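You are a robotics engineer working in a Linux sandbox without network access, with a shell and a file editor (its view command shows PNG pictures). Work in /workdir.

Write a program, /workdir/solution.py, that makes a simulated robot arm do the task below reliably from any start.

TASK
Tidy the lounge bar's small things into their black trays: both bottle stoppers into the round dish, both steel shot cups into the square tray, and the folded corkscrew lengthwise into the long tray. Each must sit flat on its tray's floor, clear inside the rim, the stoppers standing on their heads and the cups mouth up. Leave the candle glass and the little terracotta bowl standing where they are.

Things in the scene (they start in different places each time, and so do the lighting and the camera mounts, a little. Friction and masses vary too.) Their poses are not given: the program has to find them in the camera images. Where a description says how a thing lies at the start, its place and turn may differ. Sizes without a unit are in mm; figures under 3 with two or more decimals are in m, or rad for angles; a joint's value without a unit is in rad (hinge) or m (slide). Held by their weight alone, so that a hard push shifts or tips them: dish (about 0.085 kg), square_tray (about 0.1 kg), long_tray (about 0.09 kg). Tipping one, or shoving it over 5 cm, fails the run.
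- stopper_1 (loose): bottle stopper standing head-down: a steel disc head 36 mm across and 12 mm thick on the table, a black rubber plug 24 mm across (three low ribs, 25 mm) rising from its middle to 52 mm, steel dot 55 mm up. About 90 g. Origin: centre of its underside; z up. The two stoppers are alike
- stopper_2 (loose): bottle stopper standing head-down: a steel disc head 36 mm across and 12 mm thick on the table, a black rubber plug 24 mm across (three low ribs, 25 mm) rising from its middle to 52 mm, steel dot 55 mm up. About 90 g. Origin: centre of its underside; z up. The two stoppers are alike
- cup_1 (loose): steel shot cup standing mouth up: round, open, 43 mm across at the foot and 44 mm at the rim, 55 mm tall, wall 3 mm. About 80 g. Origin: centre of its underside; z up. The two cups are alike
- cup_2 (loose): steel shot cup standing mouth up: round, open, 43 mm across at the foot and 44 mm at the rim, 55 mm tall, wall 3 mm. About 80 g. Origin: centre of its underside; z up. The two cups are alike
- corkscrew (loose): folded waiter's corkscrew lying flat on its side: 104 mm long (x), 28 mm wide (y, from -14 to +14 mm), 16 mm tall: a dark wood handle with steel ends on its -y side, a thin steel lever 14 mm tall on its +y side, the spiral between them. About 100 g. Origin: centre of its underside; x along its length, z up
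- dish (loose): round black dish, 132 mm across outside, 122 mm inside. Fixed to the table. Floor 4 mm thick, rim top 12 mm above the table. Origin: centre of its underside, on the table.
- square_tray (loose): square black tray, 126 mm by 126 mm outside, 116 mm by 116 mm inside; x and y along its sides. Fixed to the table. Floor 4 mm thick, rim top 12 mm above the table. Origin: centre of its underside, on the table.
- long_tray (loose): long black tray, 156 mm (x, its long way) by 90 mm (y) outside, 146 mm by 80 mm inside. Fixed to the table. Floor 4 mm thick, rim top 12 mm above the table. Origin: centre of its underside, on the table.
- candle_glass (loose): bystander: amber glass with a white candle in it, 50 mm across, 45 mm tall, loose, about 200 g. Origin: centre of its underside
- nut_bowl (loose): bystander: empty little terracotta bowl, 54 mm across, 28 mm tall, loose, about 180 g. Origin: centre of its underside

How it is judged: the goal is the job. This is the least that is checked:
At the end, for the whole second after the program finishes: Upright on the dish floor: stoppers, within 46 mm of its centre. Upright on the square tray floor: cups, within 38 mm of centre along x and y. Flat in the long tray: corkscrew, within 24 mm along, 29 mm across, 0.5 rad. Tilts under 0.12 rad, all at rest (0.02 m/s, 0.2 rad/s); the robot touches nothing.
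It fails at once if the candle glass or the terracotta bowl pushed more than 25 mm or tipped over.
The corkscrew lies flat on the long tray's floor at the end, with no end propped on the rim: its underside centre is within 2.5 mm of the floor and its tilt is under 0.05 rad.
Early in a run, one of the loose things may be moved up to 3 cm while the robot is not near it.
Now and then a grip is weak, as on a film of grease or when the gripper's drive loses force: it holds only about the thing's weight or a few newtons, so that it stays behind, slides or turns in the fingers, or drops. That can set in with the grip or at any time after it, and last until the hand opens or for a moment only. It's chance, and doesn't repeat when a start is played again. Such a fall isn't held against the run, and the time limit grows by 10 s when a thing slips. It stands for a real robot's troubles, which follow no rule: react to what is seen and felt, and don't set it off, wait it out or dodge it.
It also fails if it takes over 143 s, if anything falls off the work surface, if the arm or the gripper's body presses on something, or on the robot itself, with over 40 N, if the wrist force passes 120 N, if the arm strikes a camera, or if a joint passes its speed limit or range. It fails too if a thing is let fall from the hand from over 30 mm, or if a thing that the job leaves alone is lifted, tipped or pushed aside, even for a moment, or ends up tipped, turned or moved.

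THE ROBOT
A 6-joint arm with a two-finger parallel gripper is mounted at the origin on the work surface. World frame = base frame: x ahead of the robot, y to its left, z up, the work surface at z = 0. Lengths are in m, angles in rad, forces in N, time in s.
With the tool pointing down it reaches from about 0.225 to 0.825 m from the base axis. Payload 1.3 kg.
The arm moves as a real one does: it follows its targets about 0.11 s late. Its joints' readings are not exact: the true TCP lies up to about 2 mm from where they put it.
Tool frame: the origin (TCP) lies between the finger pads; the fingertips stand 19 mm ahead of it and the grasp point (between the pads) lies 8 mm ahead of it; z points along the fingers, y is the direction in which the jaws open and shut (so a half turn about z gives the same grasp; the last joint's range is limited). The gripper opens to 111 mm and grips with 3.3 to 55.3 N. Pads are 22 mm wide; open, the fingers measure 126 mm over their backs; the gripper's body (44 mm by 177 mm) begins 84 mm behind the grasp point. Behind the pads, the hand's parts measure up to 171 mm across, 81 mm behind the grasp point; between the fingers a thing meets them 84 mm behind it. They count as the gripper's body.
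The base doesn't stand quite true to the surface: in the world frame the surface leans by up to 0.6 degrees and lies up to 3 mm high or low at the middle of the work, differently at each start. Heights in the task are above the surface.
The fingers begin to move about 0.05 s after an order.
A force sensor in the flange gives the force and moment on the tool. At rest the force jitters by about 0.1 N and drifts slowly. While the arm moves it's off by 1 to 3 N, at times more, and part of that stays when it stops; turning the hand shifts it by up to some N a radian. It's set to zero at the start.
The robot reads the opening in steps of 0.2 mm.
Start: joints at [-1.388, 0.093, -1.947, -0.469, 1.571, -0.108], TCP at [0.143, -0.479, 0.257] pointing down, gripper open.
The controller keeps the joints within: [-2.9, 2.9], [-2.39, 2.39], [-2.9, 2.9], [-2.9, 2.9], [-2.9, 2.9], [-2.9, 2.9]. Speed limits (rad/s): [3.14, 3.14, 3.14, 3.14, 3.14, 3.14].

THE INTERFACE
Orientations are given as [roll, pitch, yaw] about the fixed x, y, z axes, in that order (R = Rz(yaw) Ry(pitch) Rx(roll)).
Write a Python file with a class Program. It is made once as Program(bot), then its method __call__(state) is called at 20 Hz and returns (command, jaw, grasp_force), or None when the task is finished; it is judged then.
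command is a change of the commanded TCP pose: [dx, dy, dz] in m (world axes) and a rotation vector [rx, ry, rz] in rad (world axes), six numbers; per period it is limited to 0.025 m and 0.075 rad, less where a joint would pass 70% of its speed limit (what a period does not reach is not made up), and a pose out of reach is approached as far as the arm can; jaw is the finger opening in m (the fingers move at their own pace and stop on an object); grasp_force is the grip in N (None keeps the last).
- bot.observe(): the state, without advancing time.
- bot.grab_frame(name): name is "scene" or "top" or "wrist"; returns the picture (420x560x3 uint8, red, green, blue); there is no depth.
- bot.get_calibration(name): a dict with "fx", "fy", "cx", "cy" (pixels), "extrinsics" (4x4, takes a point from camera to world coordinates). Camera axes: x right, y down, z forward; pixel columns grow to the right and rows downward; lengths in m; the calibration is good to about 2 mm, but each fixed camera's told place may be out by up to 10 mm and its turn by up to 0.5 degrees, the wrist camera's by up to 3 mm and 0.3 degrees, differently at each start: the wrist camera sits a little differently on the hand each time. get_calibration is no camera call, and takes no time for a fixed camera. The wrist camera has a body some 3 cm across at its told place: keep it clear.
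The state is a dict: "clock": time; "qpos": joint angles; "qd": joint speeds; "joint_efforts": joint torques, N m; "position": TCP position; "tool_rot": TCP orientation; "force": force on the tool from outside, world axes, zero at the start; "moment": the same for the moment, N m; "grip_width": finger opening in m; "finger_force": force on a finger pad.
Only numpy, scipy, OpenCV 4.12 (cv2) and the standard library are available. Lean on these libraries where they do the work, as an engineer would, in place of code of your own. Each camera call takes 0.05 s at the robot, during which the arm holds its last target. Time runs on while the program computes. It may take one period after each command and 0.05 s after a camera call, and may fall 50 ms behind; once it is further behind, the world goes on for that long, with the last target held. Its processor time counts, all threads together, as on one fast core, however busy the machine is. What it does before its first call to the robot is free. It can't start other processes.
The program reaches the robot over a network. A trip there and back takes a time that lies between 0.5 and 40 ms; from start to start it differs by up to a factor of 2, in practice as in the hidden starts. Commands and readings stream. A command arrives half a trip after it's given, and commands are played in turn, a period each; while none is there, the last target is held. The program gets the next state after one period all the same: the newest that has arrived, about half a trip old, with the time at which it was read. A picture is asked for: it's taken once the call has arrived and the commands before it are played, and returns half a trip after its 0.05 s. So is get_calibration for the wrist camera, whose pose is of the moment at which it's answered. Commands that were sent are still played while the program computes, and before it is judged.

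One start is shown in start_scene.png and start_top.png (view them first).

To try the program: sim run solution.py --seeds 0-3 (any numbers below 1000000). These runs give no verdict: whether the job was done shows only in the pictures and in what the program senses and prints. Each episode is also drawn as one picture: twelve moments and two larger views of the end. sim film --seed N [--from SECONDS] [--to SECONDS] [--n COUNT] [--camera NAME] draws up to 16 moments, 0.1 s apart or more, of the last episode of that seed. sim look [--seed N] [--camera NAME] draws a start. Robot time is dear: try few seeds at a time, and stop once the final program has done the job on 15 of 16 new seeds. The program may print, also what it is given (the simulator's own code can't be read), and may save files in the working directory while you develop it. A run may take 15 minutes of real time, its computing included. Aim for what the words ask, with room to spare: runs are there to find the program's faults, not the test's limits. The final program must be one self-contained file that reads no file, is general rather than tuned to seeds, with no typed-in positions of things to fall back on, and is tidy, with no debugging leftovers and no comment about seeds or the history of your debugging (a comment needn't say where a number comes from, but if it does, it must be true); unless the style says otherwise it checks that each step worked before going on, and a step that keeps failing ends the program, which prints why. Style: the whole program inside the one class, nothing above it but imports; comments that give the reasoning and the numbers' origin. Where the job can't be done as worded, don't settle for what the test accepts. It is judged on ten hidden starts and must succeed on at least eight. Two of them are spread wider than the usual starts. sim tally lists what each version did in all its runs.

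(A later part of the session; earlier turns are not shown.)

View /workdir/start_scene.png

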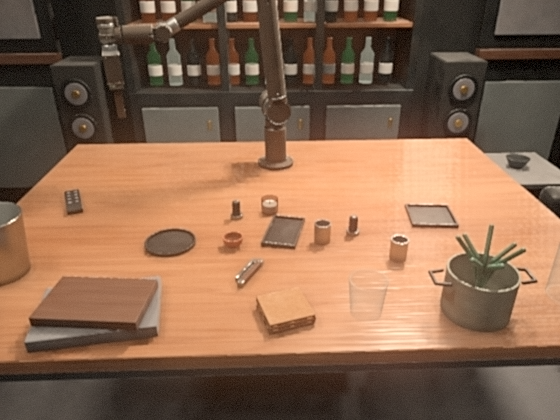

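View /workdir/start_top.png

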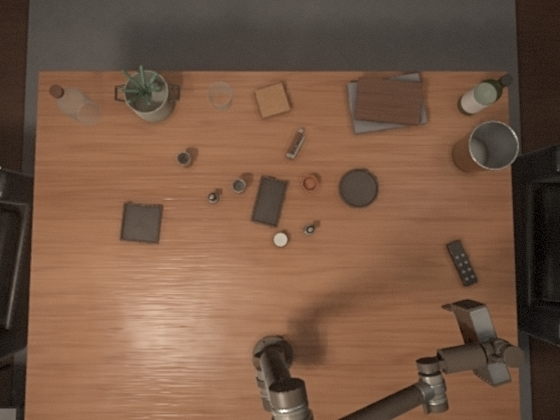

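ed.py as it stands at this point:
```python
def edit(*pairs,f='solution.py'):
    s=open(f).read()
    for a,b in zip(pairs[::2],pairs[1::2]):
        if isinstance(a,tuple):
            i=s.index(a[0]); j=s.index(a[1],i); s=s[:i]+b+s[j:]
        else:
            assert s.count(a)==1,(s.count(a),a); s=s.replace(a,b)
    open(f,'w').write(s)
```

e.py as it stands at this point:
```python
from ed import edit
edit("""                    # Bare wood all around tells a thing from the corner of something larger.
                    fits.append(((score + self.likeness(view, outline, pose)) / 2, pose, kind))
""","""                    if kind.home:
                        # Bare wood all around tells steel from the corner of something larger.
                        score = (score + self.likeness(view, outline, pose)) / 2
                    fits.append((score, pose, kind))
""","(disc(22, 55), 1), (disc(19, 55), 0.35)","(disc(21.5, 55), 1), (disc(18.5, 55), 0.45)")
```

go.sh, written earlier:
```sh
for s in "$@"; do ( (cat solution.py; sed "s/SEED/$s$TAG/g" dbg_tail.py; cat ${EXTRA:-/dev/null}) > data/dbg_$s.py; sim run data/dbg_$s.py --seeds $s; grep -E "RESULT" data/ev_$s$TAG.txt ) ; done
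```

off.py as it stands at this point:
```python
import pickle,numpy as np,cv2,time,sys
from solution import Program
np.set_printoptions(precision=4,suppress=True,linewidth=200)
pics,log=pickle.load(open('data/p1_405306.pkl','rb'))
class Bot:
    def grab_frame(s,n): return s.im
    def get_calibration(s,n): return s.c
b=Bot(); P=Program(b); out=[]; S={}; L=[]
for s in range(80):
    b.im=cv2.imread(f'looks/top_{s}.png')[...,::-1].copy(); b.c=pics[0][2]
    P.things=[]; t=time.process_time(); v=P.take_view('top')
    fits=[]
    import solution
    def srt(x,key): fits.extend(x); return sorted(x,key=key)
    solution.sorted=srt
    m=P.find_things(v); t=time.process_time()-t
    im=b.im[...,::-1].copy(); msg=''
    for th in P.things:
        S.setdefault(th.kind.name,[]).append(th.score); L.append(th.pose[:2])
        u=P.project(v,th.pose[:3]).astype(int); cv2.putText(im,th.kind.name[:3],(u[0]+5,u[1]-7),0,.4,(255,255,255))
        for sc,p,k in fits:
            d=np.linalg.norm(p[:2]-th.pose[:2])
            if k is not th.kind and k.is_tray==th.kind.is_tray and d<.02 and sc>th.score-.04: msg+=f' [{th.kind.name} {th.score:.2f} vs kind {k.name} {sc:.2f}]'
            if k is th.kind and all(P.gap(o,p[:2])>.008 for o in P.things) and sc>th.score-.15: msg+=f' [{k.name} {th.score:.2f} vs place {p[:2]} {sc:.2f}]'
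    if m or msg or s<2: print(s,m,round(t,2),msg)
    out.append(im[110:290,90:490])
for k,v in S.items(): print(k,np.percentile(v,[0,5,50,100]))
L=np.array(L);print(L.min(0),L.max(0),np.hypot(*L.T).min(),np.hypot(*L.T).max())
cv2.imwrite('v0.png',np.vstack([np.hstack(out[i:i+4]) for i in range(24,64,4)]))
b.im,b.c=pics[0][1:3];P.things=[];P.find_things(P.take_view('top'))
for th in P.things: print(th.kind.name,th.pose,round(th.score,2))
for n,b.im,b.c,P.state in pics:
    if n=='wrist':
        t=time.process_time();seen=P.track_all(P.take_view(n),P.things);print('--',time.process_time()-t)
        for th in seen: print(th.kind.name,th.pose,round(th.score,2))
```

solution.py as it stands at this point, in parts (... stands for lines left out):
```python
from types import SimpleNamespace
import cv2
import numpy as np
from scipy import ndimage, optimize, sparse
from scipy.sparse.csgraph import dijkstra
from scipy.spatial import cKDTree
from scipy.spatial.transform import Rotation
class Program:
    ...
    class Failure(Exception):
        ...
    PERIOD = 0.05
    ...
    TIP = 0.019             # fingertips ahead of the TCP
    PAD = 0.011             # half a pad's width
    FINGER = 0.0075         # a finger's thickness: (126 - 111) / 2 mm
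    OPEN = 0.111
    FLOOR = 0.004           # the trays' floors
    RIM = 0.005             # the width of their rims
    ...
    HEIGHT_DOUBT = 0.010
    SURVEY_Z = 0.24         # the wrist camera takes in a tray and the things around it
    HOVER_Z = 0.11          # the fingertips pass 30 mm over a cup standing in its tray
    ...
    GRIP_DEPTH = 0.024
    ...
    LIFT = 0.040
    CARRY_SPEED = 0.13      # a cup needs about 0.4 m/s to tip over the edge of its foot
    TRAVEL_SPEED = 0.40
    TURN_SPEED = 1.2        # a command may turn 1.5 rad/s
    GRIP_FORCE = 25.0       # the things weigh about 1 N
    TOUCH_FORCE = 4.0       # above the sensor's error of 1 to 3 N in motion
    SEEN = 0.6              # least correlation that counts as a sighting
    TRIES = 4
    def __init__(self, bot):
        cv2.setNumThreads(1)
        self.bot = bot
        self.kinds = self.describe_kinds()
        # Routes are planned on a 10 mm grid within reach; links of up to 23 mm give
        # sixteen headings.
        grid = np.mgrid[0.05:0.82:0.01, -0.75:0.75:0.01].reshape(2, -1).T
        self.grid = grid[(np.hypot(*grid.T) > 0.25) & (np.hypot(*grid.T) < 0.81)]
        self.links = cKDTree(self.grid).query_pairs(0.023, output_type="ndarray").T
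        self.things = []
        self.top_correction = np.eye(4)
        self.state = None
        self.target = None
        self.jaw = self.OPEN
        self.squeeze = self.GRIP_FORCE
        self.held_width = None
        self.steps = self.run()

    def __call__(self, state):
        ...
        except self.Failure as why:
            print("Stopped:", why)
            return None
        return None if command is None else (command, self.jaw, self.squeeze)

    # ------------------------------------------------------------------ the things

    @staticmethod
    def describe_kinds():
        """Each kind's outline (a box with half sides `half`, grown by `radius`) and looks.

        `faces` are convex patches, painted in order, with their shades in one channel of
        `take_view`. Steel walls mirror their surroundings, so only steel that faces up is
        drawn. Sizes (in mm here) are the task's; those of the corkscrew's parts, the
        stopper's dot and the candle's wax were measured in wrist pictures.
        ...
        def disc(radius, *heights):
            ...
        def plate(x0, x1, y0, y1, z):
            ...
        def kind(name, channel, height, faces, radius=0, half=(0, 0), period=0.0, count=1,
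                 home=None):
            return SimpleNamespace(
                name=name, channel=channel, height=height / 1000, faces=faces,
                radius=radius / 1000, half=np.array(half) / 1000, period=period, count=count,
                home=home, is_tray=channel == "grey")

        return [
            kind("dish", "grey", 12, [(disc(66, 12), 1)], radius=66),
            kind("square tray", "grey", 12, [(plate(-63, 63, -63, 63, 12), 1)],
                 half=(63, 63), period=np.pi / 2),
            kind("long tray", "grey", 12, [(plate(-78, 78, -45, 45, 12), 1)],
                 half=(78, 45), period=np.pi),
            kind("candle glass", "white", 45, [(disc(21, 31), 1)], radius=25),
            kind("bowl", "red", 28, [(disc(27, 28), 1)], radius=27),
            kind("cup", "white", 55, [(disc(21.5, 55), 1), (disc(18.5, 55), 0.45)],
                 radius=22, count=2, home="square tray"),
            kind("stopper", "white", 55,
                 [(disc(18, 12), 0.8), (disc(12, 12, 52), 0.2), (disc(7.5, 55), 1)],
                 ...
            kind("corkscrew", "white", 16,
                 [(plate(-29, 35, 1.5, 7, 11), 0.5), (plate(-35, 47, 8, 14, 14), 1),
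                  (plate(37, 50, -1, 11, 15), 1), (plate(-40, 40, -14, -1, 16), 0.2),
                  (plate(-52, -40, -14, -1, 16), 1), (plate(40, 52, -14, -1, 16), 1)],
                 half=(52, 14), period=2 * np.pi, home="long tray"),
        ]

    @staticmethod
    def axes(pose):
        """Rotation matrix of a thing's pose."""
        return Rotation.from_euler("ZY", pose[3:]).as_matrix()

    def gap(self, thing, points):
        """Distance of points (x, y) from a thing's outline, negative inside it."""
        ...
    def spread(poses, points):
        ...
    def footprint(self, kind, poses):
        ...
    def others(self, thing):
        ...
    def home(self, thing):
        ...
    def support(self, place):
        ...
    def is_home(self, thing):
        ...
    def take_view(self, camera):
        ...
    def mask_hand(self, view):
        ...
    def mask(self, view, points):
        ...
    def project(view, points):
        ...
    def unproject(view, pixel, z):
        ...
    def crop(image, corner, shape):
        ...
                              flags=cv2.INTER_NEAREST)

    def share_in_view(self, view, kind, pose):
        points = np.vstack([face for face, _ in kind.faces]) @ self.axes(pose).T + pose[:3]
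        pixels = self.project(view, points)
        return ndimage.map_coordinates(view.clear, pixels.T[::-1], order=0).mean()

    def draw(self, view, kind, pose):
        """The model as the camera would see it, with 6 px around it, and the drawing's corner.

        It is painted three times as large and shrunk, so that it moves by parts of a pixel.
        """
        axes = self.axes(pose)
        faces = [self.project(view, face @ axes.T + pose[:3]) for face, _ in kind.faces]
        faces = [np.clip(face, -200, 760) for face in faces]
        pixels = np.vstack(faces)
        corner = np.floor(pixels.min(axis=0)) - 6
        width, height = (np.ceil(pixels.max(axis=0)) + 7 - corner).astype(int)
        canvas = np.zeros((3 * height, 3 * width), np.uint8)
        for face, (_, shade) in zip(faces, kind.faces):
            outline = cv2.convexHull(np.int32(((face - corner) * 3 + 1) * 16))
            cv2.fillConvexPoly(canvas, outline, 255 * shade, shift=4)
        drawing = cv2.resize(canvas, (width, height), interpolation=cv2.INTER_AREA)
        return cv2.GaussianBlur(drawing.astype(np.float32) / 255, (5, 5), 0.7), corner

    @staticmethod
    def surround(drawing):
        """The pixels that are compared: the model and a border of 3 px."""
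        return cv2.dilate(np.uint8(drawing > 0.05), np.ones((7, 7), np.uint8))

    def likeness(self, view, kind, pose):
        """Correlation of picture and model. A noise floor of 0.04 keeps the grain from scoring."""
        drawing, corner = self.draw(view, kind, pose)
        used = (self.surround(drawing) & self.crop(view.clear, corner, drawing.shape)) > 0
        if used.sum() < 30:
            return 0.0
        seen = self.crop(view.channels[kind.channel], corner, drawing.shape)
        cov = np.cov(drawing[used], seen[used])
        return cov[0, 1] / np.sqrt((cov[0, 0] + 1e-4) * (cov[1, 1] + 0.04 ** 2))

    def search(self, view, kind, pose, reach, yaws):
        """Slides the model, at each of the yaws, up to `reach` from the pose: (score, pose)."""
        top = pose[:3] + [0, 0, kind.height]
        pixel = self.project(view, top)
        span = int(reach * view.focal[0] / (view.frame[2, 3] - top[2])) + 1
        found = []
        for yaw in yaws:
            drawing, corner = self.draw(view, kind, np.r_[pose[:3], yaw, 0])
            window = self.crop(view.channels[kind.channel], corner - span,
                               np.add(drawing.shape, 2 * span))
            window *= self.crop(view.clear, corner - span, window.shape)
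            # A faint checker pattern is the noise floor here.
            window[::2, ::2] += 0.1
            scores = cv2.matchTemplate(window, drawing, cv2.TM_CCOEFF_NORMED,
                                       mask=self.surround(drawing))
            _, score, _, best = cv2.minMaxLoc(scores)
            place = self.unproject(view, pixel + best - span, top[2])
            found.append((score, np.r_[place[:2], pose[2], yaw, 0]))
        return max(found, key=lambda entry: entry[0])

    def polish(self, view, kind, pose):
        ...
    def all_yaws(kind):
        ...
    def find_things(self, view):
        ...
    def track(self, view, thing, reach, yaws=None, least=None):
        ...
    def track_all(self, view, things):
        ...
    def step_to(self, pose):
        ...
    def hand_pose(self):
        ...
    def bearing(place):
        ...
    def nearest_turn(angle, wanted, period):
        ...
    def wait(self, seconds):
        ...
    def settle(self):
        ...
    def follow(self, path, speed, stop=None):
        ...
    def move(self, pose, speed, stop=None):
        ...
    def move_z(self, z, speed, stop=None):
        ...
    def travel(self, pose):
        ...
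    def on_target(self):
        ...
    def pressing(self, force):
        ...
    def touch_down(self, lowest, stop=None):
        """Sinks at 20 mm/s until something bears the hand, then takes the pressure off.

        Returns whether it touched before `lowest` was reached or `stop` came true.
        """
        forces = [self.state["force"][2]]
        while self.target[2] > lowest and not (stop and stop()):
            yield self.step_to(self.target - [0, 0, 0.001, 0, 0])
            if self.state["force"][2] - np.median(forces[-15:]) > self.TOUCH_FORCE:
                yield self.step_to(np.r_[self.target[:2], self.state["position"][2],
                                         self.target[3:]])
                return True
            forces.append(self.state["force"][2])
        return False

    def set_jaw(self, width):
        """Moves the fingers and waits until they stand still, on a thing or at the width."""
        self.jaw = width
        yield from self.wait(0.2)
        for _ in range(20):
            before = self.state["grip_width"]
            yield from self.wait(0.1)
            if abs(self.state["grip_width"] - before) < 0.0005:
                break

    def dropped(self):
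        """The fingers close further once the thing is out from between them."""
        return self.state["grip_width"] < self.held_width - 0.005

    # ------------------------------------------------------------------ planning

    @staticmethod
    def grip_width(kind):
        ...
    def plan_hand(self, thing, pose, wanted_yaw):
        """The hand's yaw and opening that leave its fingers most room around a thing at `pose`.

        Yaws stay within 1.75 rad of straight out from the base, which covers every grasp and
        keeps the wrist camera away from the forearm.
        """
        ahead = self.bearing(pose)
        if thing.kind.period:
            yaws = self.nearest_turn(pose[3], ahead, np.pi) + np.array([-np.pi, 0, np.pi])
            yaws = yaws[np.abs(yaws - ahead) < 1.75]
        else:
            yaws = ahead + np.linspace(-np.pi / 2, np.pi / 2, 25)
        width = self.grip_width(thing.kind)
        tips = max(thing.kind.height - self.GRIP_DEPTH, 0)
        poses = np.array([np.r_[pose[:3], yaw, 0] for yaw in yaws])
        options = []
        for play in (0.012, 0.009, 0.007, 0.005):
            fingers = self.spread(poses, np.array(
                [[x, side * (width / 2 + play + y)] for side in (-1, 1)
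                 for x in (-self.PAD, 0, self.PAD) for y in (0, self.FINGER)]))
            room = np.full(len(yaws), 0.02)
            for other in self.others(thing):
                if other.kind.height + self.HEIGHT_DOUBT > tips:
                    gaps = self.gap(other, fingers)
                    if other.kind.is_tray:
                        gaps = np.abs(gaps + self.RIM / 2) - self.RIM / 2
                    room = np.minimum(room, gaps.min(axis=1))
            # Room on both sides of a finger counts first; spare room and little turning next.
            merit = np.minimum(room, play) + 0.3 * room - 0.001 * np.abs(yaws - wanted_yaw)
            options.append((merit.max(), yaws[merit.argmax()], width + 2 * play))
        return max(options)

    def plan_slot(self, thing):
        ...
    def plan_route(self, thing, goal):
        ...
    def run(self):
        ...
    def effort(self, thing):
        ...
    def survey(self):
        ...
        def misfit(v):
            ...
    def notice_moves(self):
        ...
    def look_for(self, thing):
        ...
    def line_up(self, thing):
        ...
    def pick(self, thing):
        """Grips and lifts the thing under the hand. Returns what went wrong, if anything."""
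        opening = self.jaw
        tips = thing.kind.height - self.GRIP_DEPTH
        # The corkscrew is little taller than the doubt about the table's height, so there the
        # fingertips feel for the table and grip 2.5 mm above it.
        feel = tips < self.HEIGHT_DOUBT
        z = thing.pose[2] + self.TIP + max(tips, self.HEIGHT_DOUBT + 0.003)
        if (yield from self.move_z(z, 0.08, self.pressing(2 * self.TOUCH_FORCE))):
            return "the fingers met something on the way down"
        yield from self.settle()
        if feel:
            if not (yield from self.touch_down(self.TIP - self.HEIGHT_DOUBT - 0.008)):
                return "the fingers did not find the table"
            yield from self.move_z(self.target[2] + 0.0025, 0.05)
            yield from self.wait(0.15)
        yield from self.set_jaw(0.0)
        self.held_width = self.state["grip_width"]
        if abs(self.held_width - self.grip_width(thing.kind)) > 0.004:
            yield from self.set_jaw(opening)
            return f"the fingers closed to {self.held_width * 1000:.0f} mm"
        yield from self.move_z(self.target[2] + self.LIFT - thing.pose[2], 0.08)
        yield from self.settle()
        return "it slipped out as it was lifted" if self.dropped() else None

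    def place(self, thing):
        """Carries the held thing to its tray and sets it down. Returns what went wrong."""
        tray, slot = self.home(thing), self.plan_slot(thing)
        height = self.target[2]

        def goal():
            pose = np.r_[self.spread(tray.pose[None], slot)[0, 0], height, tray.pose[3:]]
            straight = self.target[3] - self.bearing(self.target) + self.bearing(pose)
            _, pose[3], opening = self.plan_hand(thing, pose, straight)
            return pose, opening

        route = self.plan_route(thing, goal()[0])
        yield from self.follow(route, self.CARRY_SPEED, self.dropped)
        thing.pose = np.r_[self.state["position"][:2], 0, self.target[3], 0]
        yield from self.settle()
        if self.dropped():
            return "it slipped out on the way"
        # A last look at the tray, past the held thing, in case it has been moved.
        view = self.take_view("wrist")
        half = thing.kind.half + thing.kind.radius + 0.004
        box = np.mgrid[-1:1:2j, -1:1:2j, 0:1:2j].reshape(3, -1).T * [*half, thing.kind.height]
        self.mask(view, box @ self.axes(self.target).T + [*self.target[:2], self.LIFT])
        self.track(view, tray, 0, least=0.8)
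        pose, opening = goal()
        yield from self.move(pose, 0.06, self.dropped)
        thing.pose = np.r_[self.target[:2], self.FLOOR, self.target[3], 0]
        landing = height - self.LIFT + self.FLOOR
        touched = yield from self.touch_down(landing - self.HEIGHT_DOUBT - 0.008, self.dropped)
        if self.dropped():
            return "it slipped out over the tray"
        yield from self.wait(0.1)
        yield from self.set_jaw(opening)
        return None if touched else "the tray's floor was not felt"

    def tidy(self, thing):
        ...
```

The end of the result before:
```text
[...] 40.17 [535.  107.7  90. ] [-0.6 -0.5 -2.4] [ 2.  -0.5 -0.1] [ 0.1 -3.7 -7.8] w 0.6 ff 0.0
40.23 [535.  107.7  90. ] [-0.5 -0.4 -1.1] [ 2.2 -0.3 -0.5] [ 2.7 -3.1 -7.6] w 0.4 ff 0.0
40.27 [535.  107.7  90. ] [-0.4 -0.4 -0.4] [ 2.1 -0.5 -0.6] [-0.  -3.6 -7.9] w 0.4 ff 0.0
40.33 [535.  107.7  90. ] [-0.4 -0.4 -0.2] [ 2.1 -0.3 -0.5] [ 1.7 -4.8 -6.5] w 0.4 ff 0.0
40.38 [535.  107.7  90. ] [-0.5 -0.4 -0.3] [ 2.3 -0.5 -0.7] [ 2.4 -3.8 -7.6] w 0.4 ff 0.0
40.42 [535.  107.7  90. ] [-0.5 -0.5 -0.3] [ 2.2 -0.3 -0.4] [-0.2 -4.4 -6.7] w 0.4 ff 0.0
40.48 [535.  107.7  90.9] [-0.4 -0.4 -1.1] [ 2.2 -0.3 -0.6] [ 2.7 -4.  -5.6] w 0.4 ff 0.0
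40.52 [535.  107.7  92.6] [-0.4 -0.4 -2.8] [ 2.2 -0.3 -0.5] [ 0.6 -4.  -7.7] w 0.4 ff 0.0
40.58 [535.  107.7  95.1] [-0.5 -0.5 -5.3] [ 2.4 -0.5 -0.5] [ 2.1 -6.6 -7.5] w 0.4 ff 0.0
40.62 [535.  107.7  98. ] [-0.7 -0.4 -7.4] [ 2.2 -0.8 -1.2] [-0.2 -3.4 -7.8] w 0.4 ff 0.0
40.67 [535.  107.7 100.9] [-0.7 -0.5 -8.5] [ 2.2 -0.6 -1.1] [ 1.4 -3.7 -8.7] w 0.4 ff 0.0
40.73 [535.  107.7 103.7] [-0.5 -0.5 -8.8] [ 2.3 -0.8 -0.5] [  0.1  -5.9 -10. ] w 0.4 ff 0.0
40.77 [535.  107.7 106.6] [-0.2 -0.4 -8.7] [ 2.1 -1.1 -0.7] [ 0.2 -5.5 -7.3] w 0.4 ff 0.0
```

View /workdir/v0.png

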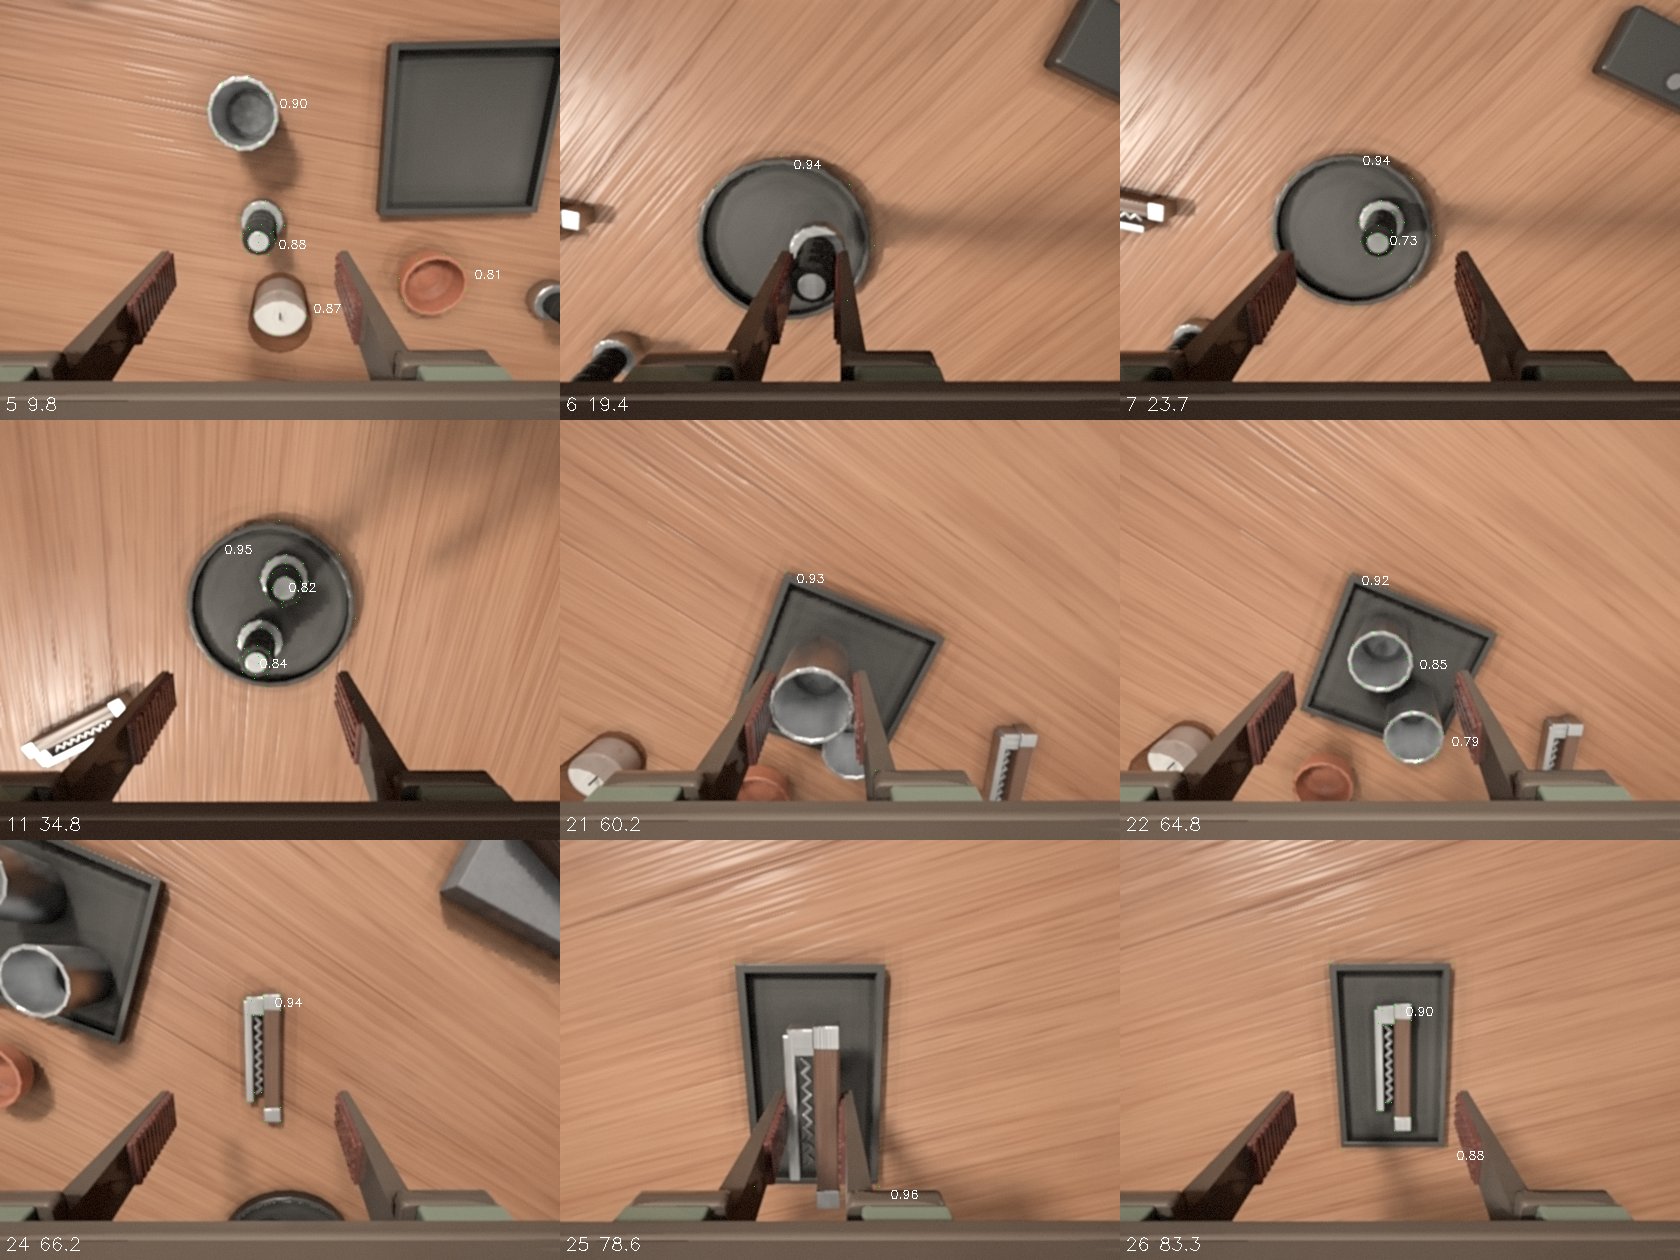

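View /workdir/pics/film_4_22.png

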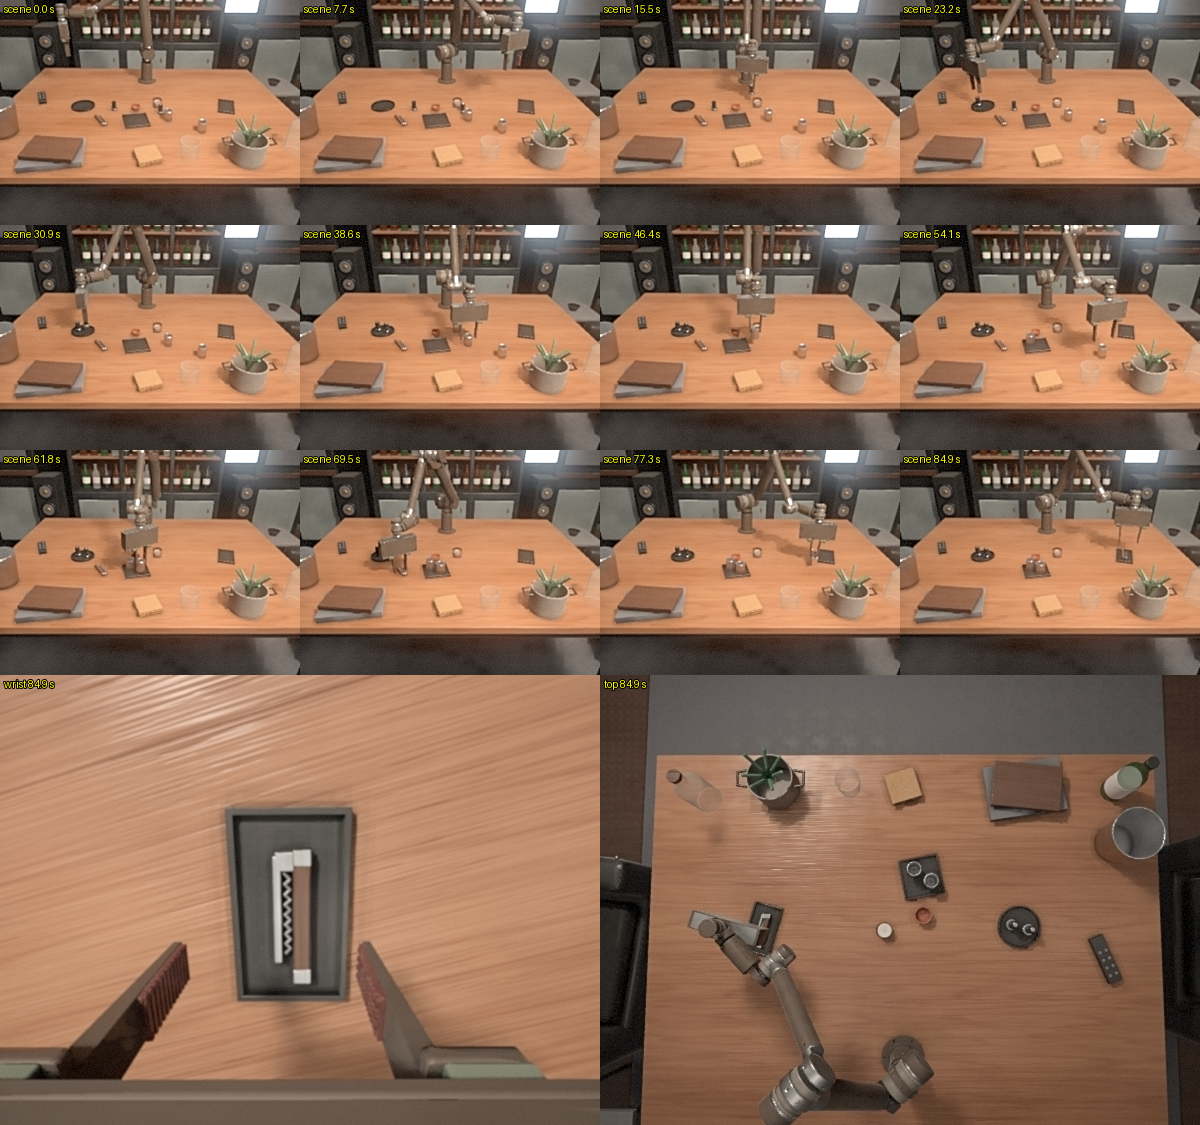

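```bash
cd /workdir; cat > e.py <<'E'
from ed import edit
edit(('    def draw(','    def search'),'''    def draw(self, view, kind, pose):
        """The model as the camera would see it, with 6 px around it.

        Returns its shades, the share of each pixel that shows the ground, the pixels worth
        comparing (the model and a border of 3 px) and the drawing's corner in the picture.
        It is painted three times as large and shrunk, so that it moves by parts of a pixel.
        """
        axes = self.axes(pose)
        faces = [np.clip(self.project(view, face @ axes.T + pose[:3]), -200, 760)
                 for face, _ in kind.faces]
        pixels = np.vstack(faces)
        corner = np.floor(pixels.min(axis=0)) - 6
        width, height = (np.ceil(pixels.max(axis=0)) + 7 - corner).astype(int)
        canvas = np.zeros((3 * height, 3 * width, 2), np.uint8)
        for face, (_, shade) in zip(faces, kind.faces):
            outline = cv2.convexHull(np.int32(((face - corner) * 3 + 1) * 16))
            cv2.fillConvexPoly(canvas, outline, (255 * shade, 255), shift=4)
        canvas = cv2.resize(canvas, (width, height), interpolation=cv2.INTER_AREA)
        shades, cover = cv2.split(cv2.GaussianBlur(np.float32(canvas) / 255, (5, 5), 0.7))
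        return shades, 1 - cover, cv2.dilate(np.uint8(cover > 0.05), np.ones((7, 7))), corner

    def likeness(self, view, kind, pose):
        """Correlation of picture and model. A noise floor of 0.04 keeps the grain from scoring."""
        shades, ground, used, corner = self.draw(view, kind, pose)
        used = (used & self.crop(view.clear, corner, used.shape)) > 0
        seen = self.crop(view.channels[kind.channel], corner, used.shape)[used]
        shades, ground = shades[used], ground[used]
        if min((ground > 0.9).sum(), (ground < 0.5).sum()) < 10:
            return 0.0
        if kind.channel == "white":
            # A tray's floor or a glare is paler than rubber: draw the ground as pale as it is.
            shades += ground * min(np.median(seen[ground > 0.9]) / (seen.max() + 0.01), 0.6)
        cov = np.cov(shades, seen)
        return cov[0, 1] / np.sqrt((cov[0, 0] + 1e-4) * (cov[1, 1] + 0.04 ** 2))

''',
('            drawing, corner = self.draw(view, kind, np.r_','            window *='),'''            shades, ground, used, corner = self.draw(view, kind, np.r_[pose[:3], yaw, 0])
            # A tray's floor is about a third as pale as steel.
            drawing = shades + ground * (0.33 if pose[2] > 0 else 0.0)
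            window = self.crop(view.channels[kind.channel], corner - span,
                               np.add(drawing.shape, 2 * span))
''',
"cv2.TM_CCOEFF_NORMED,\n                                       mask=self.surround(drawing))","cv2.TM_CCOEFF_NORMED, mask=used)",
"[(disc(27, 28), 1)]","[(np.r_[disc(27, 28), disc(22, 4)], 1)]",
"(disc(12, 12, 52), 0.2)","(disc(12, 12, 52), 0.15)",
('        """Sinks at 20 mm/s','    def set_jaw'),'''        """Sinks at 20 mm/s until something bears the hand, and holds it there.

        Returns whether it touched before `lowest` was reached or `stop` came true.
        """
        forces = [self.state["force"][2]]
        while self.target[2] > lowest and not (stop and stop()):
            yield self.step_to(self.target - [0, 0, 0.001, 0, 0])
            if self.state["force"][2] - np.median(forces[-21:]) > self.TOUCH_FORCE:
                # The target has run 3 mm ahead of the hand: take it back.
                yield self.step_to(np.r_[self.target[:2], self.state["position"][2] + 0.001,
                                         self.target[3:]])
                return True
            forces.append(self.state["force"][2])
        return False

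''',
'''        return self.state["grip_width"] < self.held_width - 0.005
''','''        return self.state["grip_width"] < self.held_width - 0.005

    def slack(self):
        """The pads have lost their force: the thing has dropped, or is about to."""
        return self.dropped() or self.state["finger_force"] < 0.4 * self.GRIP_FORCE
''',
"grip 2.5 mm above it","grip 4 mm above it",
"""            yield from self.move_z(self.target[2] + 0.0025, 0.05)
            yield from self.wait(0.15)
""","""            # Friction in the joints swallows a small step back: go well up and come down again.
            table = self.state["position"][2]
            yield from self.move_z(table + 0.012, 0.08)
            yield from self.wait(0.15)
            yield from self.move_z(table + 0.004, 0.03)
            yield from self.settle()
""",
('        yield from self.move_z(self.target[2] + self.LIFT','    def place'),'''        self.grip_height = self.state["position"][2] - thing.pose[2]
        if not (yield from self.move_z(self.grip_height + self.LIFT, 0.08, self.slack)):
            yield from self.settle()
        if self.slack():
            yield from self.set_down(thing)
            return "the grip gave way in the lift"
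        return None

    def set_down(self, thing):
        """Lowers the held thing until it stands and lets go. Returns what went wrong."""
        place = self.state["position"] if self.dropped() else self.target
        thing.pose = np.r_[place[:2], self.support(place), self.target[3], 0]
        landing = self.grip_height + thing.pose[2]
        lowest = landing - 2 * self.HEIGHT_DOUBT
        touched = yield from self.touch_down(lowest, self.dropped)
        if touched and self.target[2] > landing + self.HEIGHT_DOUBT:
            # It touched early, so it has slid or turned: a light grip lets it come level.
            self.squeeze = 4.0
            yield from self.wait(0.3)
            touched = yield from self.touch_down(lowest, self.dropped)
        trouble = "it slipped out" if self.dropped() else None if touched else "no floor was felt"
        yield from self.wait(0.1)
        yield from self.set_jaw(self.held_width + 0.016)
        self.squeeze = self.GRIP_FORCE
        return trouble

''',
"""        height = self.target[2]

        def goal():""","""        height = self.target[2]

        def must_stop():
            # A failing grip is put down at the first place where the thing can stand flat.
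            return self.dropped() or (self.slack() and self.room_below(thing) > 0.014)

        def goal():""",
"""            _, pose[3], opening = self.plan_hand(thing, pose, straight)
            return pose, opening
""","""            _, pose[3], _ = self.plan_hand(thing, pose, straight)
            return pose
""",
('        route = self.plan_route','        # A last look'),'''        if not (yield from self.follow(self.plan_route(thing, goal()), self.CARRY_SPEED, must_stop)):
            yield from self.settle()
        if self.slack():
            yield from self.set_down(thing)
            return "the grip gave way in the carry"
''',
('        pose, opening = goal()','    def tidy'),'''        yield from self.move(goal(), 0.06, self.dropped)
        return (yield from self.set_down(thing))

''',
"        self.held_width = None\n","        self.held_width = None\n        self.grip_height = None     # of the TCP, were the held thing standing on the table\n",
"""                    gaps = self.gap(other, fingers)
                    if other.kind.is_tray:
                        gaps = np.abs(gaps + self.RIM / 2) - self.RIM / 2
                    room = np.minimum(room, gaps.min(axis=1))
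""","""                    room = np.minimum(room, self.room(other, fingers).min(axis=1))
""",
'''    @staticmethod
    def spread(''','''    def room(self, thing, points):
        """As `gap`, but of a tray only the rim is in the way."""
        gaps = self.gap(thing, points)
        return np.abs(gaps + self.RIM / 2) - self.RIM / 2 if thing.kind.is_tray else gaps

    def room_below(self, thing):
        """Free space around the held thing, were it set down where the hand is."""
        points = self.footprint(thing.kind, self.target[None])
        return min(self.room(o, points).min() for o in self.others(thing)) - thing.kind.radius

    @staticmethod
    def spread(''')
edit("    if m or msg or s<2","""    for th in P.things:
        if th.kind.home:
            S.setdefault('merit '+th.kind.name,[]).append(P.plan_hand(th,th.pose,P.bearing(th.pose))[0]*1000)
            P.target=th.pose; S.setdefault('room '+th.kind.name,[]).append(P.room_below(th)*1000)
    if m or msg or s<2""","sc>th.score-.04:","sc>th.score-.04 and k.name!='candle glass':",f='off.py')
E
python3 e.py; OMP_NUM_THREADS=1 python3 off.py & bash go.sh 71 74 30; wait
```

```text
seed 71: ran (93.98 s, 3.33 s of it while the program computed)
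  peaks (forces smoothed over 0.04 s; joint_speed as a share of its limit): {'wrist_N': 36.44, 'joint_speed': 0.5}
  printed:
    corkscrew, try 1: the grip gave way in the lift
    All five things were seen in their trays.
seed 71 drawn, picture: /workdir/pics/film_5_71.png
1 run
 23.16 RESULT None in tray [-22.3  20.7] -0.98 0.83
 37.29 RESULT None in tray [19.9 17.6] 0.0 0.78
 54.77 RESULT None in tray [ 19.3 -21.5] -0.98 0.84
 66.24 RESULT None in tray [-18.  -19.3] 0.0 0.88
 75.65 RESULT the grip gave way in the lift in tray [  99.2 -495.3] -0.9 0.94
 92.33 RESULT None in tray [-0.2  0.5] 0.01 0.84
0 [] 2.03 
1 [] 2.05 
37 [] 2.18  [cup 0.79 vs place [ 0.7326 -0.2713] 0.66]
long tray [0.9507 0.9647 0.9749 0.9847]
dish [0.9503 0.9585 0.9781 0.9864]
square tray [0.9436 0.9617 0.975  0.9851]
candle glass [0.9809 0.9843 0.9895 0.9929]
cup [0.7863 0.8508 0.9092 0.9464]
stopper [0.7801 0.8364 0.8974 0.9368]
corkscrew [0.8332 0.8642 0.9115 0.9502]
bowl [0.8507 0.9018 0.9247 0.9526]
merit cup [17.3067 17.7382 18.     18.    ]
room cup [ 23.6146  30.7683  49.111  151.204 ]
merit stopper [17.3455 17.8626 18.     18.    ]
room stopper [ 24.4211  28.3787  48.7115 201.8989]
merit corkscrew [11.341  15.7837 17.0168 17.9974]
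room corkscrew [ 16.0586  27.619   41.2676 105.3445]
[ 0.3215 -0.4881] [0.6955 0.4987] 0.35750546549315765 0.7216718790442251
dish [ 0.389  -0.3588  0.      0.      0.    ] 0.98
long tray [0.39   0.4439 0.     2.8663 0.    ] 0.98
square tray [ 0.5462 -0.0593  0.      0.1943  0.    ] 0.98
candle glass [0.3809 0.0553 0.     0.     0.    ] 0.99
stopper [ 0.4239 -0.1802  0.      0.      0.    ] 0.92
bowl [ 0.427  -0.0633  0.      0.      0.    ] 0.92
stopper [0.463  0.0719 0.     0.     0.    ] 0.92
cup [0.5325 0.1058 0.     0.     0.    ] 0.91
corkscrew [ 0.5488 -0.2356  0.      0.5699  0.    ] 0.9
cup [0.6402 0.2588 0.     0.     0.    ] 0.89
-- 0.055021556000014016
dish [ 0.3943 -0.3557  0.      0.      0.    ] 0.97
stopper [ 0.4271 -0.178   0.      0.      0.    ] 0.9
corkscrew [ 0.5521 -0.2315  0.      0.5711  0.    ] 0.93
-- 0.10189892500000042
square tray [ 0.549  -0.0561  0.      0.2045  0.    ] 0.97
candle glass [0.3841 0.0568 0.     0.     0.    ] 0.95
stopper [ 0.4272 -0.178   0.      0.      0.    ] 0.88
bowl [ 0.4304 -0.0607  0.      0.      0.    ] 0.91
stopper [0.4537 0.0845 0.     0.     0.    ] 0.91
cup [0.5337 0.1068 0.     0.     0.    ] 0.92
corkscrew [ 0.5517 -0.2312  0.      0.574   0.    ] 0.96
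-- 0.07641333700001951
long tray [0.3919 0.4429 0.     2.8669 0.    ] 0.97
bowl [ 0.4302 -0.0604  0.      0.      0.    ] 0.89
stopper [0.454  0.0857 0.     0.     0.    ] 0.88
cup [0.5336 0.1086 0.     0.     0.    ] 0.86
cup [0.6391 0.2604 0.     0.     0.    ] 0.92
-- 0.033819054999980835
stopper [0.4543 0.0845 0.     0.     0.    ] 0.87
cup [0.5341 0.1076 0.     0.     0.    ] 0.9
-- 0.07608468600000151
square tray [ 0.5496 -0.056   0.      0.2025  0.    ] 0.96
stopper [ 0.4281 -0.1775  0.      0.      0.    ] 0.85
cup [0.5346 0.106  0.     0.     0.    ] 0.83
-- 0.06244712000000163
stopper [ 0.4273 -0.1788  0.      0.      0.    ] 0.88
bowl [ 0.4308 -0.062   0.      0.      0.    ] 0.81
corkscrew [ 0.5518 -0.2319  0.      0.5744  0.    ] 0.95
-- 0.1018342950000033
square tray [ 0.5496 -0.0592  0.      0.2038  0.    ] 0.92
corkscrew [ 0.5517 -0.2321  0.      0.5741  0.    ] 0.95
seed 74: ran (79.03 s, 3.42 s of it while the program computed)
  peaks (forces smoothed over 0.04 s; joint_speed as a share of its limit): {'wrist_N': 15.35, 'joint_speed': 0.55}
  printed:
    All five things were seen in their trays.
seed 74 drawn, picture: /workdir/pics/film_6_74.png
1 run
 25.32 RESULT None in tray [-21.5 -21.5] -0.14 0.69
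 38.22 RESULT None in tray [22.  22.3] -0.15 0.77
 50.63 RESULT None in tray [ 24.7 -12.5] 0.0 0.85
 61.93 RESULT None in tray [-23.1  13.9] 0.0 0.87
 77.37 RESULT None in tray [3.8 0.1] 0.0 0.93
seed 30: ran (82.93 s, 3.87 s of it while the program computed)
  peaks (forces smoothed over 0.04 s; joint_speed as a share of its limit): {'wrist_N': 9.26, 'joint_speed': 0.45}
  printed:
    corkscrew, try 1: the grip gave way in the lift
    All five things were seen in their trays.
seed 30 drawn, picture: /workdir/pics/film_7_30.png
1 run
 22.84 RESULT None in tray [ 17.9 -18.8] 0.0 0.86
 33.32 RESULT None in tray [-19.1  17.6] 0.0 0.87
 45.79 RESULT None in tray [ 20.5 -22.4] -0.97 0.79
 56.33 RESULT None in tray [-21.5  19.4] -0.97 0.83
 66.28 RESULT the grip gave way in the lift in tray [  77.2 -257.8] 0.18 0.93
 81.26 RESULT None in tray [ 1.7 -0.9] 0.0 0.93
```

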